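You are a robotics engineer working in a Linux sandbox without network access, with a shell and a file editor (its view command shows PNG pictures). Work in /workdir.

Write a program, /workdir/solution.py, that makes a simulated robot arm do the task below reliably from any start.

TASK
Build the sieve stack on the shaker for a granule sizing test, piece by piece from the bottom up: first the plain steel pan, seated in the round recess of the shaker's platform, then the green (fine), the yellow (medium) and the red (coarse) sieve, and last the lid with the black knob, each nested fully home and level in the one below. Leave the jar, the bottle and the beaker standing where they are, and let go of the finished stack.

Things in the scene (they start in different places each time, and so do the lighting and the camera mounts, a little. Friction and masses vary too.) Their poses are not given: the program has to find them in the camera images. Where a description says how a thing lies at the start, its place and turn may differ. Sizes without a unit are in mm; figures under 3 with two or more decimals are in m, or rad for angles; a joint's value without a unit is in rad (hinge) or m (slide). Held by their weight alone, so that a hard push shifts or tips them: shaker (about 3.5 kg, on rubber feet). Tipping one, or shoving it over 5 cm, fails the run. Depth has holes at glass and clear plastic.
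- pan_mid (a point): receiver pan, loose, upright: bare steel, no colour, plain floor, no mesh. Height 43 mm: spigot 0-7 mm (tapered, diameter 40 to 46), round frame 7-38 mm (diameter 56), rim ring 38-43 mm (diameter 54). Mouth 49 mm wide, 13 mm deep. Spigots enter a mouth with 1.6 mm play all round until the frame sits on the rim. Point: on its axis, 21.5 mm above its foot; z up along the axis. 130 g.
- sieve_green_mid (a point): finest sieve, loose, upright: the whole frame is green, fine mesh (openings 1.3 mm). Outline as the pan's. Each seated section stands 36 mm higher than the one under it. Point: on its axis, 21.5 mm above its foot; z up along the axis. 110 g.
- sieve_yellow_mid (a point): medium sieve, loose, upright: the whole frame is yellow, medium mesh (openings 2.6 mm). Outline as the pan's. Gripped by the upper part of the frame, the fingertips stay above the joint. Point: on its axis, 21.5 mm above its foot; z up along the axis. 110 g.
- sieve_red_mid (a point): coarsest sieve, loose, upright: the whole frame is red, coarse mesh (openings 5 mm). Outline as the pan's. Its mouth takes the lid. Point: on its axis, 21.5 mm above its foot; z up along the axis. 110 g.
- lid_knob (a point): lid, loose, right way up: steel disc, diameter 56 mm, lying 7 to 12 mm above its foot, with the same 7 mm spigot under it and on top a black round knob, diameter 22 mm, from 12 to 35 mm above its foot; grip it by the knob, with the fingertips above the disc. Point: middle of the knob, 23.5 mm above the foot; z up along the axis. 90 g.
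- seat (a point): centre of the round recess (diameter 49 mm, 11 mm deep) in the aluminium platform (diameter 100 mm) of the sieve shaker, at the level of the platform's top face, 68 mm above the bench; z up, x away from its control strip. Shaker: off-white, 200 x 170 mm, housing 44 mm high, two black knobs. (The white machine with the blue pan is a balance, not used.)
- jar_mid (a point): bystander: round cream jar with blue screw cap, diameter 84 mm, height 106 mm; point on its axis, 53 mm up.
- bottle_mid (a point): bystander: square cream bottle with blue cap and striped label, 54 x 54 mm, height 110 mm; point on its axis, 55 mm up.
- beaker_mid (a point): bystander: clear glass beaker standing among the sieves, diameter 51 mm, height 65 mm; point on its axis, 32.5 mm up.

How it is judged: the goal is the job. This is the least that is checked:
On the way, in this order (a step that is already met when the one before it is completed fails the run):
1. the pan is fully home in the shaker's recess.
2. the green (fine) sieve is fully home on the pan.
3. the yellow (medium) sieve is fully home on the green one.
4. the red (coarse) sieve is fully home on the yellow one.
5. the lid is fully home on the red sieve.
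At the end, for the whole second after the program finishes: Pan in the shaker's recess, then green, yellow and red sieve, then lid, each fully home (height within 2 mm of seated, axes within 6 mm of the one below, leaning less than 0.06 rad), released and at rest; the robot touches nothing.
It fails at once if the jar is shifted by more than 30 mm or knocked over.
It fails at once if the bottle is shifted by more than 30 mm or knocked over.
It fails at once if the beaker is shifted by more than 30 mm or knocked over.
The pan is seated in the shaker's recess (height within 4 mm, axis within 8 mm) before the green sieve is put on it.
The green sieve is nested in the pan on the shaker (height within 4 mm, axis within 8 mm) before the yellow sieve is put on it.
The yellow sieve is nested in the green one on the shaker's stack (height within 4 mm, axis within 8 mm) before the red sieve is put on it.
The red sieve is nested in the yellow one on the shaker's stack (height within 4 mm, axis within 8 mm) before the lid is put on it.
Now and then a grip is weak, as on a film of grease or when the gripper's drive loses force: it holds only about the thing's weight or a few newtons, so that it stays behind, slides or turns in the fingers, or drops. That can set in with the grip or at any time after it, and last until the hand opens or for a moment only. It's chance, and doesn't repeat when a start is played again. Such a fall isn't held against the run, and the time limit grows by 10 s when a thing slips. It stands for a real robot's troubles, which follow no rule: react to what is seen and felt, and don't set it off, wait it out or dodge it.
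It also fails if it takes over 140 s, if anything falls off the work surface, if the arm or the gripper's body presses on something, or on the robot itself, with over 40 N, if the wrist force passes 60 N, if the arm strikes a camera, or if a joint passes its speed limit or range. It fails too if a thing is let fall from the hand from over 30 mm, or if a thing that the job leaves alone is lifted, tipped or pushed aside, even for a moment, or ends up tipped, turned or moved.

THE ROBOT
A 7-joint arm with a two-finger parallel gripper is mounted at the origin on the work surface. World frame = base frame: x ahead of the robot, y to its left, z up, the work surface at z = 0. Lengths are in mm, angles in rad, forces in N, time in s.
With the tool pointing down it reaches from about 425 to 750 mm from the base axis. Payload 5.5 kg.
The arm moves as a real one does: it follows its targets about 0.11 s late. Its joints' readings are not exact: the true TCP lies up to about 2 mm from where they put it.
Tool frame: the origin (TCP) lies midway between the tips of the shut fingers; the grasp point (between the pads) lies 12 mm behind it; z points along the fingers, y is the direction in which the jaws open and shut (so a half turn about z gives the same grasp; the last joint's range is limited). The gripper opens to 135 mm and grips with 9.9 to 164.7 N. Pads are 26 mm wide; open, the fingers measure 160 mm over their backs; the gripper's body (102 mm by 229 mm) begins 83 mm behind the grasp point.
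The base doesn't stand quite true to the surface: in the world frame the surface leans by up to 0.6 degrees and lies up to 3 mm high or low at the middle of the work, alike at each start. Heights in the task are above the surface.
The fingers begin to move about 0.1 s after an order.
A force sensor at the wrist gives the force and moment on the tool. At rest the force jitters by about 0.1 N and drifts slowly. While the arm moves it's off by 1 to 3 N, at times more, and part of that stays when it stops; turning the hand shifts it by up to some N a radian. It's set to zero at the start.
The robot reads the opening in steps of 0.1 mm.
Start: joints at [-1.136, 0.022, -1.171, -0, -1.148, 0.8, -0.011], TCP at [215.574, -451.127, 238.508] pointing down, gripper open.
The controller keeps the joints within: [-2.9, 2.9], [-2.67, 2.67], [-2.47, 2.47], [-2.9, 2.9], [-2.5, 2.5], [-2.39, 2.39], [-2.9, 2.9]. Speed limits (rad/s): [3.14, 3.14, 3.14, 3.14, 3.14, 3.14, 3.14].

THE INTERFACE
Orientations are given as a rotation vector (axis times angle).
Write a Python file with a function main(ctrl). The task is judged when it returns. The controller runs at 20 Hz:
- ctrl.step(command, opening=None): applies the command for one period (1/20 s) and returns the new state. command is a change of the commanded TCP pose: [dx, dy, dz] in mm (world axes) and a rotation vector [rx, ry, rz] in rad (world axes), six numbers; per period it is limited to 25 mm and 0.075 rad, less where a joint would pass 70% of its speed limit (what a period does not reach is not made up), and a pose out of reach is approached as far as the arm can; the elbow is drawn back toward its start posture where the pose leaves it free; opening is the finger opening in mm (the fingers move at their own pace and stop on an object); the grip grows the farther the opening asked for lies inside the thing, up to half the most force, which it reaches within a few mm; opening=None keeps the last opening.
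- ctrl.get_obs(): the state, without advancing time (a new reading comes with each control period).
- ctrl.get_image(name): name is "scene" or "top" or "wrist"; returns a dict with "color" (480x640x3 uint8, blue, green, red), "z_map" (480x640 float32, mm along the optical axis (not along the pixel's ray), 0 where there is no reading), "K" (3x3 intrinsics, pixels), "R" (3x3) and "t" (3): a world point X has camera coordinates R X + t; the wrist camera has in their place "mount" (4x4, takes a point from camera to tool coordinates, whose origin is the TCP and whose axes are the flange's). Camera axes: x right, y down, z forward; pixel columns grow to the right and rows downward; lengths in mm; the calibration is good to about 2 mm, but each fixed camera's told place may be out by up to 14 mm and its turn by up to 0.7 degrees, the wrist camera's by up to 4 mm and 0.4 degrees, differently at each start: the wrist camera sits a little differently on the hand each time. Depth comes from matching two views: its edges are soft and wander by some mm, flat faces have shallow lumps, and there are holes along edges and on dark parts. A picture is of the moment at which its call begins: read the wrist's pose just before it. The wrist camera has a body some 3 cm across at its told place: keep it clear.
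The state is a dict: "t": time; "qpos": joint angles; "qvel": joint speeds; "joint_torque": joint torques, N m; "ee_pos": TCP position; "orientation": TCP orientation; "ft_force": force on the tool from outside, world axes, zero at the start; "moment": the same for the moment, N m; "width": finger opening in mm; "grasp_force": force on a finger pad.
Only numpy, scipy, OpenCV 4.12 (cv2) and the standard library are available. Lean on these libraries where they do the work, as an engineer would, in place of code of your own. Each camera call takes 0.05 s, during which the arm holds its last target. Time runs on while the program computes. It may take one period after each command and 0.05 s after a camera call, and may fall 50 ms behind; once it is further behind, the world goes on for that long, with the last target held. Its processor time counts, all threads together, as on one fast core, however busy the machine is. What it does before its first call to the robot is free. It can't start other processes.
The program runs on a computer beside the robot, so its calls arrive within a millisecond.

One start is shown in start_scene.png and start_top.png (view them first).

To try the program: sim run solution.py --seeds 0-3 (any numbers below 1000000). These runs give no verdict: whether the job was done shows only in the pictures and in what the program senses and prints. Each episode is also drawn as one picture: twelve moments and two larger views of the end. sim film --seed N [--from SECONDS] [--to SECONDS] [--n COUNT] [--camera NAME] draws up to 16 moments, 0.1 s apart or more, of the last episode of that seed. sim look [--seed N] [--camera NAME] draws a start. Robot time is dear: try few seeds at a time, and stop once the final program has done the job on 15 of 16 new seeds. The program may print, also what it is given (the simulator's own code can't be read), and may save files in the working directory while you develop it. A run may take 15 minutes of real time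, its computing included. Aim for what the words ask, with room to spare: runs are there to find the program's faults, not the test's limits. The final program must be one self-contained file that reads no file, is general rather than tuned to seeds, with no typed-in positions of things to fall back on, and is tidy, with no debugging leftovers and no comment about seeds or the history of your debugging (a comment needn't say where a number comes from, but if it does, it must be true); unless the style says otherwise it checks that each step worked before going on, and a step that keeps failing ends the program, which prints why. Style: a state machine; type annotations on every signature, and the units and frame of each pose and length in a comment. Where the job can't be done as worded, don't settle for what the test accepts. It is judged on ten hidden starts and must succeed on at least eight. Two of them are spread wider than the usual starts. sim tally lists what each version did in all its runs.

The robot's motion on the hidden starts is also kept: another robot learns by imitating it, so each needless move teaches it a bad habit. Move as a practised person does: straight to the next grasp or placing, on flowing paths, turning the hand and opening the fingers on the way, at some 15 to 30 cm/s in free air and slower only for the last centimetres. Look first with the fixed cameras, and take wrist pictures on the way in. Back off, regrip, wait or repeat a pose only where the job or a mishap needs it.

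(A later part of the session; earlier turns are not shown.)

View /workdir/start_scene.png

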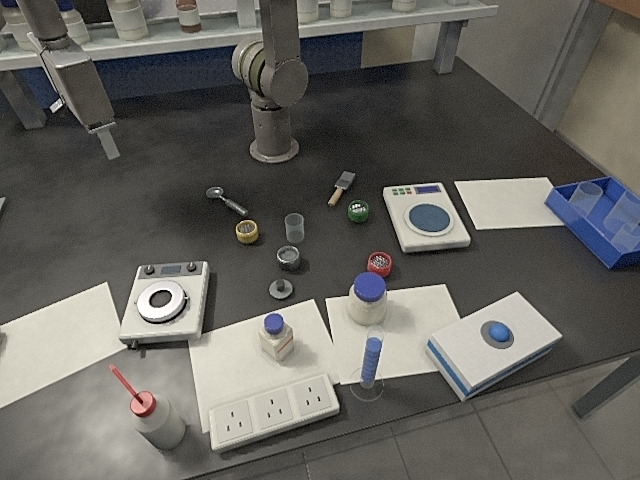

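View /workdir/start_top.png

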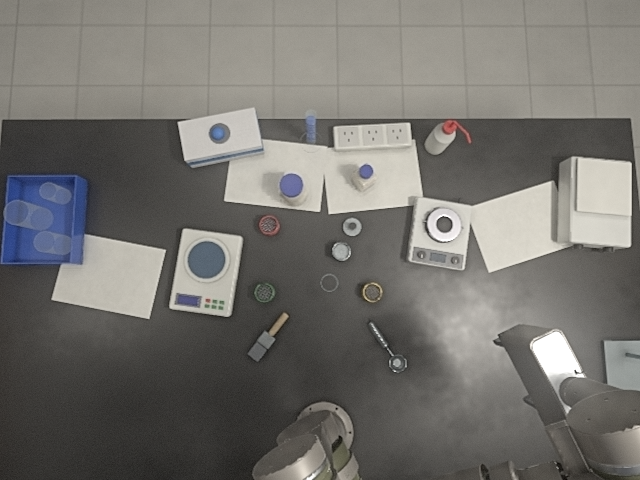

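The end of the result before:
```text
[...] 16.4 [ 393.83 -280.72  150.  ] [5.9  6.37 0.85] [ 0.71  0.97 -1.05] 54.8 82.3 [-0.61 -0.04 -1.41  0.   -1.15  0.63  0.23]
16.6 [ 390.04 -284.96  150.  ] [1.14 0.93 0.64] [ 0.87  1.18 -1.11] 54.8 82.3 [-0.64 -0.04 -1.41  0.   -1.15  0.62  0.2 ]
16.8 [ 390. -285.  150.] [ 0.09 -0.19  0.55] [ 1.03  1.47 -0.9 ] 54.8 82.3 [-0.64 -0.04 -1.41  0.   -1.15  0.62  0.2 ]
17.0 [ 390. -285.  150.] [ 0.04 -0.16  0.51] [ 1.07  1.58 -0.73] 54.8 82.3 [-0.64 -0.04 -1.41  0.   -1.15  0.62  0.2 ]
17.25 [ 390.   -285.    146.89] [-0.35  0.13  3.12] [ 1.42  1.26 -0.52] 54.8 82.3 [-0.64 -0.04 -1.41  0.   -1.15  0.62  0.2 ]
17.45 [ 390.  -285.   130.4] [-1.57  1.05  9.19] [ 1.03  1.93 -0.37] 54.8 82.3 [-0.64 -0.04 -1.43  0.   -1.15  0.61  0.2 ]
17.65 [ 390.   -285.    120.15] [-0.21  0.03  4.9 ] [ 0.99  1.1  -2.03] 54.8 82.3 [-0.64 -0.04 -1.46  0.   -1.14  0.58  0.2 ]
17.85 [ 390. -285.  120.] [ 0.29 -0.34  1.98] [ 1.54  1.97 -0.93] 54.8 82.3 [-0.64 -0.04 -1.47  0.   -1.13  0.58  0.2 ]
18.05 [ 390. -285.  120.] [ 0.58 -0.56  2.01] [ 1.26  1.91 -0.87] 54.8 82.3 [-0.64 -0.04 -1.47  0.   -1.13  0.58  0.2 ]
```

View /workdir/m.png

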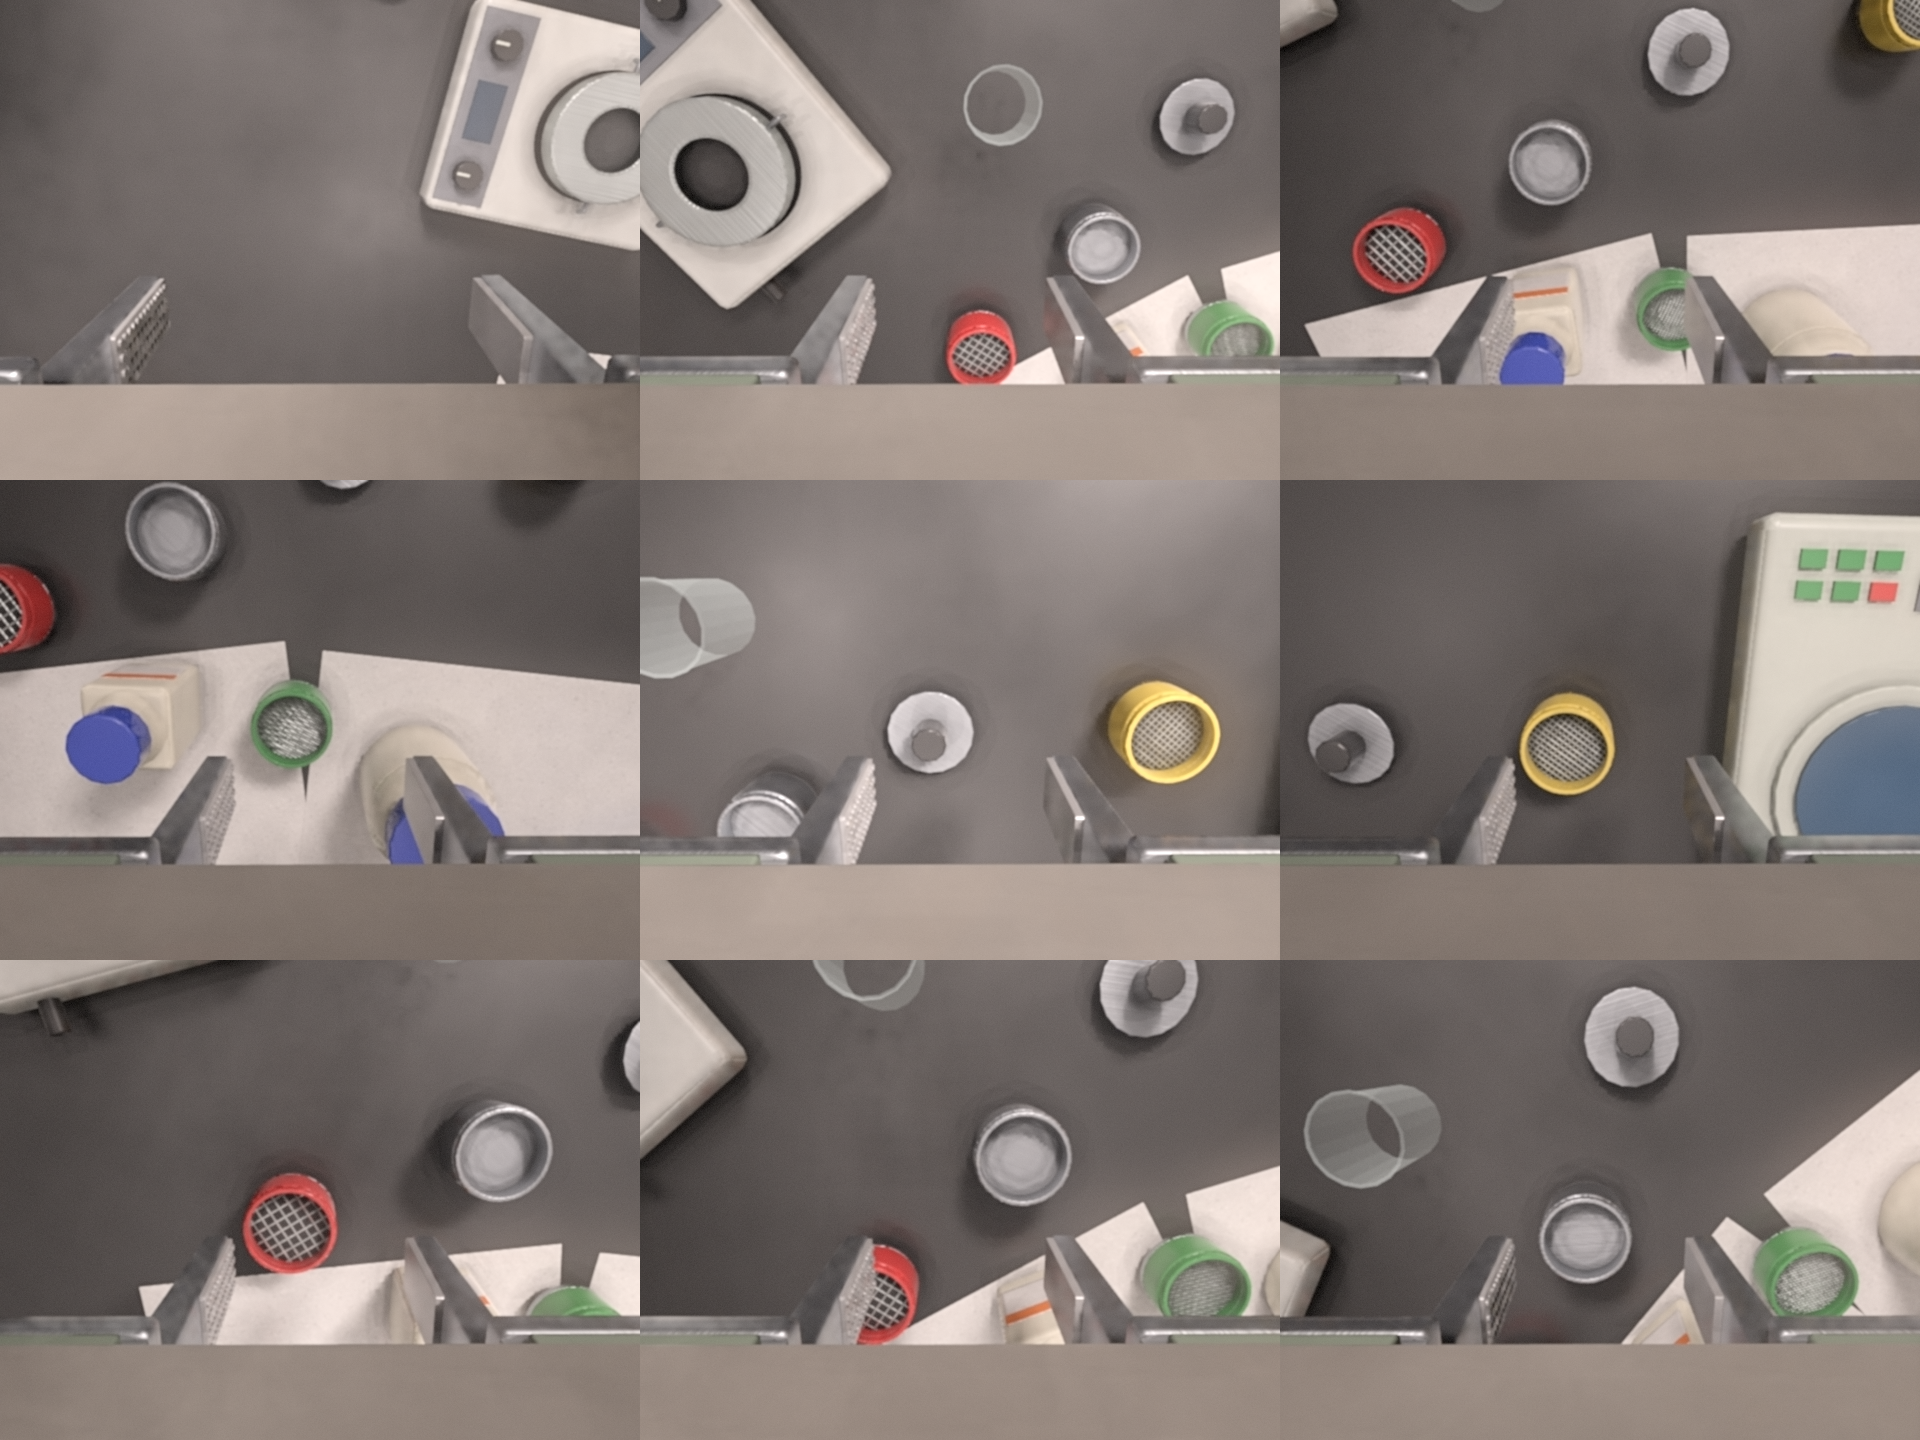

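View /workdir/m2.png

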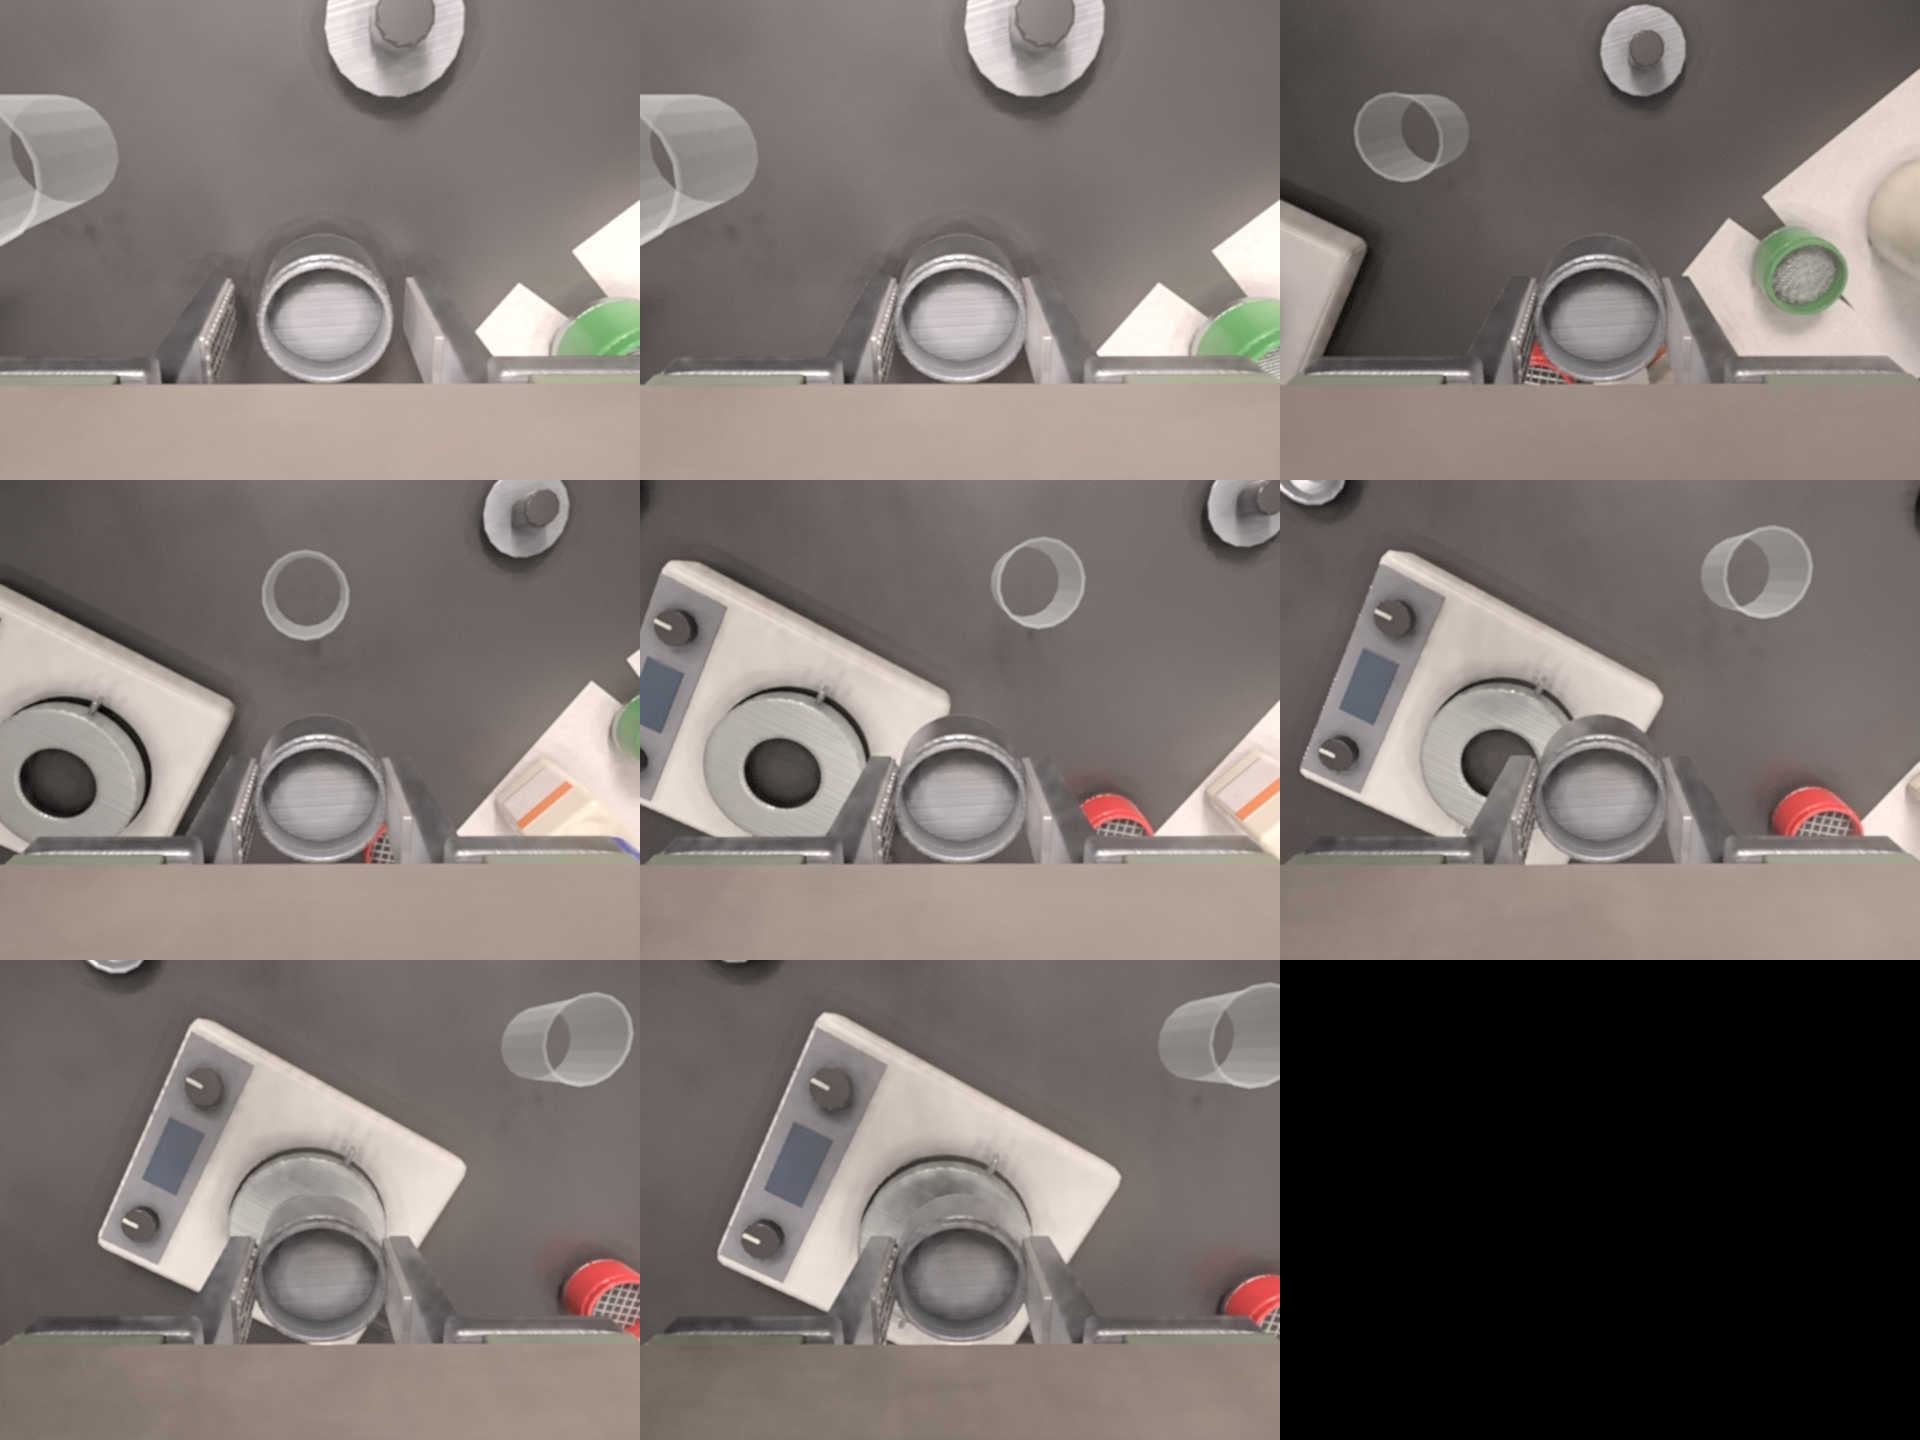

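```bash
cd /workdir; cat > v2.py <<'E'
import pickle,numpy as np,cv2
from scipy.spatial.transform import Rotation as Rot
log,pics=pickle.load(open('data/ex1.pkl','rb'))
def cloud(im,world=True):
    o=im['obs'];T=np.eye(4)
    if world:T[:3,:3]=Rot.from_rotvec(o['orientation']).as_matrix();T[:3,3]=o['ee_pos']
    T=T@im['mount'];K=im['K'];z=im['z_map'];v,u=np.mgrid[:480,:640]
    return (np.dstack([(u-K[0,2])/K[0,0]*z,(v-K[1,2])/K[1,1]*z,z])@T[:3,:3].T+T[:3,3])
out=[]
for i,(u,v),z0 in ((3,(290,245),0),(4,(290,250),0),(5,(288,265),0),(6,(290,262),0),(8,(305,275),0),(9,(325,310),0),(11,(320,310),128),(13,(140,290),30)):
    im=pics[i];P=cloud(im);sl=np.s_[v-85:v+85,u-100:u+100]
    h=cv2.applyColorMap(np.clip((P[...,2]-z0+5)*4.5,0,255).astype(np.uint8),cv2.COLORMAP_TURBO);h[im['z_map']==0]=0
    out.append(np.hstack([cv2.resize(x[sl],None,fx=2.4,fy=2.4,interpolation=cv2.INTER_CUBIC) for x in (im['color'],h)]))
cv2.imwrite('m.png',np.vstack([np.hstack(out[i:i+2]) for i in range(0,8,2)]))
for im in pics:
    P=cloud(im)[::4,::4].reshape(-1,3);P=P[abs(P[:,2])<8];A=np.c_[P[:,:2]-P[:,:2].mean(0),np.ones(len(P))]
    pl=np.linalg.lstsq(A,P[:,2],rcond=None)[0];print(im['tag'],P.mean(0).round(),(pl*[57.3,57.3,1]).round(2),(P[:,2]-A@pl).std().round(2))
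np.set_printoptions(precision=2,suppress=True,linewidth=200)
for c,y,o in log[-24:]+log[245:265]: print(round(o['t'],2),c,o['ee_pos']-c,o['ft_force'],o['width'],(Rot.from_rotvec(o['orientation']).as_matrix()[:2,2]*57.3))
# fingers in tool frame
P=cloud(pics[3],False);k=(pics[3]['z_map']>0)&(P[...,2]<5);Q=P[k]
for z in range(-110,5,8):
    q=Q[(abs(Q[:,2]-z)<2)&(Q[:,1]>0)]
    if len(q):print(z,len(q),np.percentile(q[:,1],[2,98]),np.percentile(q[:,0],[2,98]))
E
python3 v2.py
```

View /workdir/m.png

View /workdir/pics/film_9_1.png

```text
start [ 209. -454.    7.] [-0.21 -0.1   6.63] 0.73
mv [ 499. -123.    5.] [-0.15 -0.19  5.35] 0.83
mv [585. -56.   5.] [-0.01 -0.18  5.16] 0.83
green [649.  19.   5.] [ 0.07 -0.17  4.97] 0.82
lid [462.  42.   5.] [-0.14 -0.16  5.23] 0.75
yellow [451. 131.   5.] [-0.12 -0.17  5.38] 0.76
red [ 565. -193.    5.] [-0.03 -0.13  5.11] 0.77
mv [ 548. -118.    5.] [-0.11 -0.19  5.11] 0.78
pan [534. -34.   5.] [-0.17 -0.22  5.1 ] 0.77
at [532. -45.   5.] [-0.2  -0.24  4.81] 0.7
held [532. -45.   5.] [-0.2  -0.23  4.8 ] 0.71
held [541. -50.   5.] [-0.16 -0.23  5.21] 0.8
mv [ 480. -101.    5.] [-0.21 -0.24  5.28] 0.81
mv [ 453. -133.    5.] [-0.25 -0.2   5.35] 0.8
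mv [ 420. -178.    6.] [-0.25 -0.18  5.51] 0.77
seat [ 362. -248.    6.] [-0.26 -0.17  5.83] 0.74
seat [ 361. -242.    6.] [-0.26 -0.18  5.77] 0.73
16.9 [ 390. -285.  150.] [ 0.06 -0.18  0.53] [ 1.22  1.54 -0.91] 54.800000000000004 [-0.01  0.01]
16.95 [ 390. -285.  150.] [ 0.05 -0.16  0.51] [ 0.88  1.35 -0.84] 54.800000000000004 [-0.01  0.01]
17.0 [ 390. -285.  150.] [ 0.04 -0.16  0.51] [ 1.07  1.58 -0.73] 54.800000000000004 [-0.01  0.01]
17.05 [ 390. -285.  150.] [ 0.03 -0.15  0.5 ] [ 1.07  1.46 -0.77] 54.800000000000004 [-0.01  0.01]
17.15 [ 390.   -285.    149.85] [-0.   -0.13  0.63] [ 1.24  1.53 -0.84] 54.800000000000004 [-0.01  0.02]
17.2 [ 390.   -285.    148.94] [-0.05 -0.09  1.48] [ 1.27  1.42 -0.75] 54.800000000000004 [-0.02  0.02]
17.25 [ 390.   -285.    146.89] [-0.35  0.13  3.12] [ 1.42  1.26 -0.52] 54.800000000000004 [-0.05  0.05]
17.3 [ 390.  -285.   143.7] [-0.68  0.38  5.14] [ 1.14  1.28 -0.33] 54.800000000000004 [-0.09  0.07]
17.35 [ 390.  -285.   139.6] [-0.92  0.56  7.07] [ 1.73  1.04 -1.16] 54.800000000000004 [-0.11  0.09]
17.4 [ 390. -285.  135.] [-1.44  0.94  8.47] [ 0.95  1.2  -0.81] 54.800000000000004 [-0.16  0.12]
17.45 [ 390.  -285.   130.4] [-1.57  1.05  9.19] [ 1.03  1.93 -0.37] 54.800000000000004 [-0.17  0.13]
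17.5 [ 390.  -285.   126.3] [-1.14  0.73  9.15] [ 1.61  1.43 -1.61] 54.800000000000004 [-0.11  0.09]
17.55 [ 390.   -285.    123.11] [-0.66  0.37  8.3 ] [ 1.52  1.83 -1.96] 54.800000000000004 [-0.04  0.03]
17.6 [ 390.   -285.    121.06] [-0.37  0.15  6.76] [ 1.43  1.56 -1.39] 54.800000000000004 [ 0.01 -0.  ]
17.65 [ 390.   -285.    120.15] [-0.21  0.03  4.9 ] [ 0.99  1.1  -2.03] 54.800000000000004 [ 0.04 -0.03]
17.7 [ 390. -285.  120.] [-0.07 -0.08  3.26] [ 1.46  2.03 -2.26] 54.800000000000004 [ 0.07 -0.05]
17.75 [ 390. -285.  120.] [ 0.05 -0.16  2.36] [ 1.42  1.76 -1.38] 54.800000000000004 [ 0.09 -0.06]
17.8 [ 390. -285.  120.] [ 0.17 -0.27  2.05] [ 1.11  1.93 -1.19] 54.800000000000004 [ 0.1  -0.07]
17.85 [ 390. -285.  120.] [ 0.29 -0.34  1.98] [ 1.54  1.97 -0.93] 54.800000000000004 [ 0.11 -0.08]
17.9 [ 390. -285.  120.] [ 0.39 -0.41  1.99] [ 1.45  1.98 -1.02] 54.800000000000004 [ 0.12 -0.09]
17.95 [ 390. -285.  120.] [ 0.47 -0.48  2.01] [ 1.27  1.96 -0.91] 54.800000000000004 [ 0.13 -0.09]
18.0 [ 390. -285.  120.] [ 0.53 -0.53  2.01] [ 1.27  1.95 -0.71] 54.800000000000004 [ 0.14 -0.1 ]
18.05 [ 390. -285.  120.] [ 0.58 -0.56  2.01] [ 1.26  1.91 -0.87] 54.800000000000004 [ 0.14 -0.1 ]
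18.1 [ 390. -285.  120.] [ 0.61 -0.59  1.99] [ 1.43  1.86 -0.94] 54.800000000000004 [ 0.15 -0.11]
12.8 [568.01 -86.35  22.  ] [ 0.25 -0.33  0.58] [1.25 1.48 0.61] 63.568 [0.01 0.  ]
12.85 [568.01 -86.35  22.  ] [ 0.27 -0.34  0.59] [-0.17  1.07  1.76] 55.348 [0.02 0.  ]
12.9 [568.01 -86.35  22.  ] [ 0.3  -0.33  0.59] [1.38 1.75 0.92] 54.800000000000004 [0.02 0.  ]
12.95 [568.01 -86.35  22.  ] [ 0.3  -0.32  0.59] [1.12 1.67 1.2 ] 54.800000000000004 [0.02 0.  ]
13.0 [568.01 -86.35  22.  ] [ 0.31 -0.33  0.59] [1.32 1.47 0.91] 54.800000000000004 [0.02 0.  ]
13.05 [568.01 -86.35  22.  ] [ 0.3  -0.33  0.59] [1.15 1.53 1.  ] 54.800000000000004 [0.02 0.  ]
13.1 [568.01 -86.35  22.  ] [ 0.3  -0.33  0.58] [1.35 1.44 0.91] 54.800000000000004 [0.02 0.  ]
13.15 [568.01 -86.35  22.  ] [ 0.31 -0.33  0.59] [1.15 1.49 0.9 ] 54.800000000000004 [0.02 0.  ]
13.2 [568.01 -86.35  22.  ] [ 0.3  -0.32  0.58] [1.2  1.41 0.97] 54.800000000000004 [0.02 0.  ]
13.25 [568.01 -86.35  22.  ] [ 0.3  -0.33  0.58] [1.27 1.56 0.96] 54.800000000000004 [0.02 0.  ]
13.3 [568.01 -86.35  22.  ] [ 0.31 -0.33  0.59] [1.14 1.69 1.05] 54.800000000000004 [0.02 0.  ]
13.35 [568.01 -86.35  22.  ] [ 0.3  -0.33  0.59] [1.36 1.72 1.  ] 54.800000000000004 [0.02 0.  ]
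13.4 [568.01 -86.35  22.  ] [ 0.3  -0.32  0.58] [1.25 1.56 1.  ] 54.800000000000004 [0.02 0.  ]
13.45 [568.01 -86.35  22.  ] [ 0.31 -0.33  0.59] [1.34 1.4  0.87] 54.800000000000004 [0.02 0.  ]
13.5 [568.01 -86.35  22.  ] [ 0.31 -0.33  0.59] [1.19 1.53 0.95] 54.800000000000004 [0.02 0.  ]
13.55 [568.01 -86.35  22.  ] [ 0.3  -0.33  0.58] [1.33 1.56 0.84] 54.800000000000004 [0.02 0.  ]
13.6 [568.01 -86.35  22.  ] [ 0.31 -0.33  0.58] [1.31 1.63 1.03] 54.800000000000004 [0.02 0.  ]
13.7 [568.01 -86.35  22.15] [ 0.4  -0.35  0.41] [-0.81  1.91  9.3 ] 54.800000000000004 [ 0.03 -0.  ]
13.75 [568.01 -86.35  23.1 ] [ 0.39 -0.35 -0.54] [-0.78  1.87  9.44] 54.800000000000004 [ 0.03 -0.  ]
13.8 [568.01 -86.35  25.41] [ 0.38 -0.34 -2.86] [-0.74  2.    9.43] 54.800000000000004 [ 0.03 -0.  ]
-110 364 [ 2.46 62.97] [30.83 33.39]
-102 1062 [15.79 69.75] [26.51 28.97]
-94 883 [35.97 74.36] [22.2  28.66]
-86 119 [10.09 75.22] [15.36 24.78]
-78 199 [ 7.41 79.37] [10.7  20.05]
-70 333 [36.76 73.55] [ 5.84 14.43]
-62 421 [35.75 86.23] [ 0.18 14.63]
-54 687 [35.77 52.82] [-4.13 14.29]
-46 356 [35.96 53.41] [-8.03 14.26]
-38 331 [35.63 51.  ] [-12.11  13.92]
-30 269 [35.73 53.15] [-14.23  13.48]
-22 261 [35.76 62.12] [-15.33  13.75]
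-14 236 [35.72 54.31] [-21.89  14.05]
-6 118 [36.22 58.69] [-29.65  13.92]
2 65 [ 37.33 106.24] [-43.63  11.55]
```

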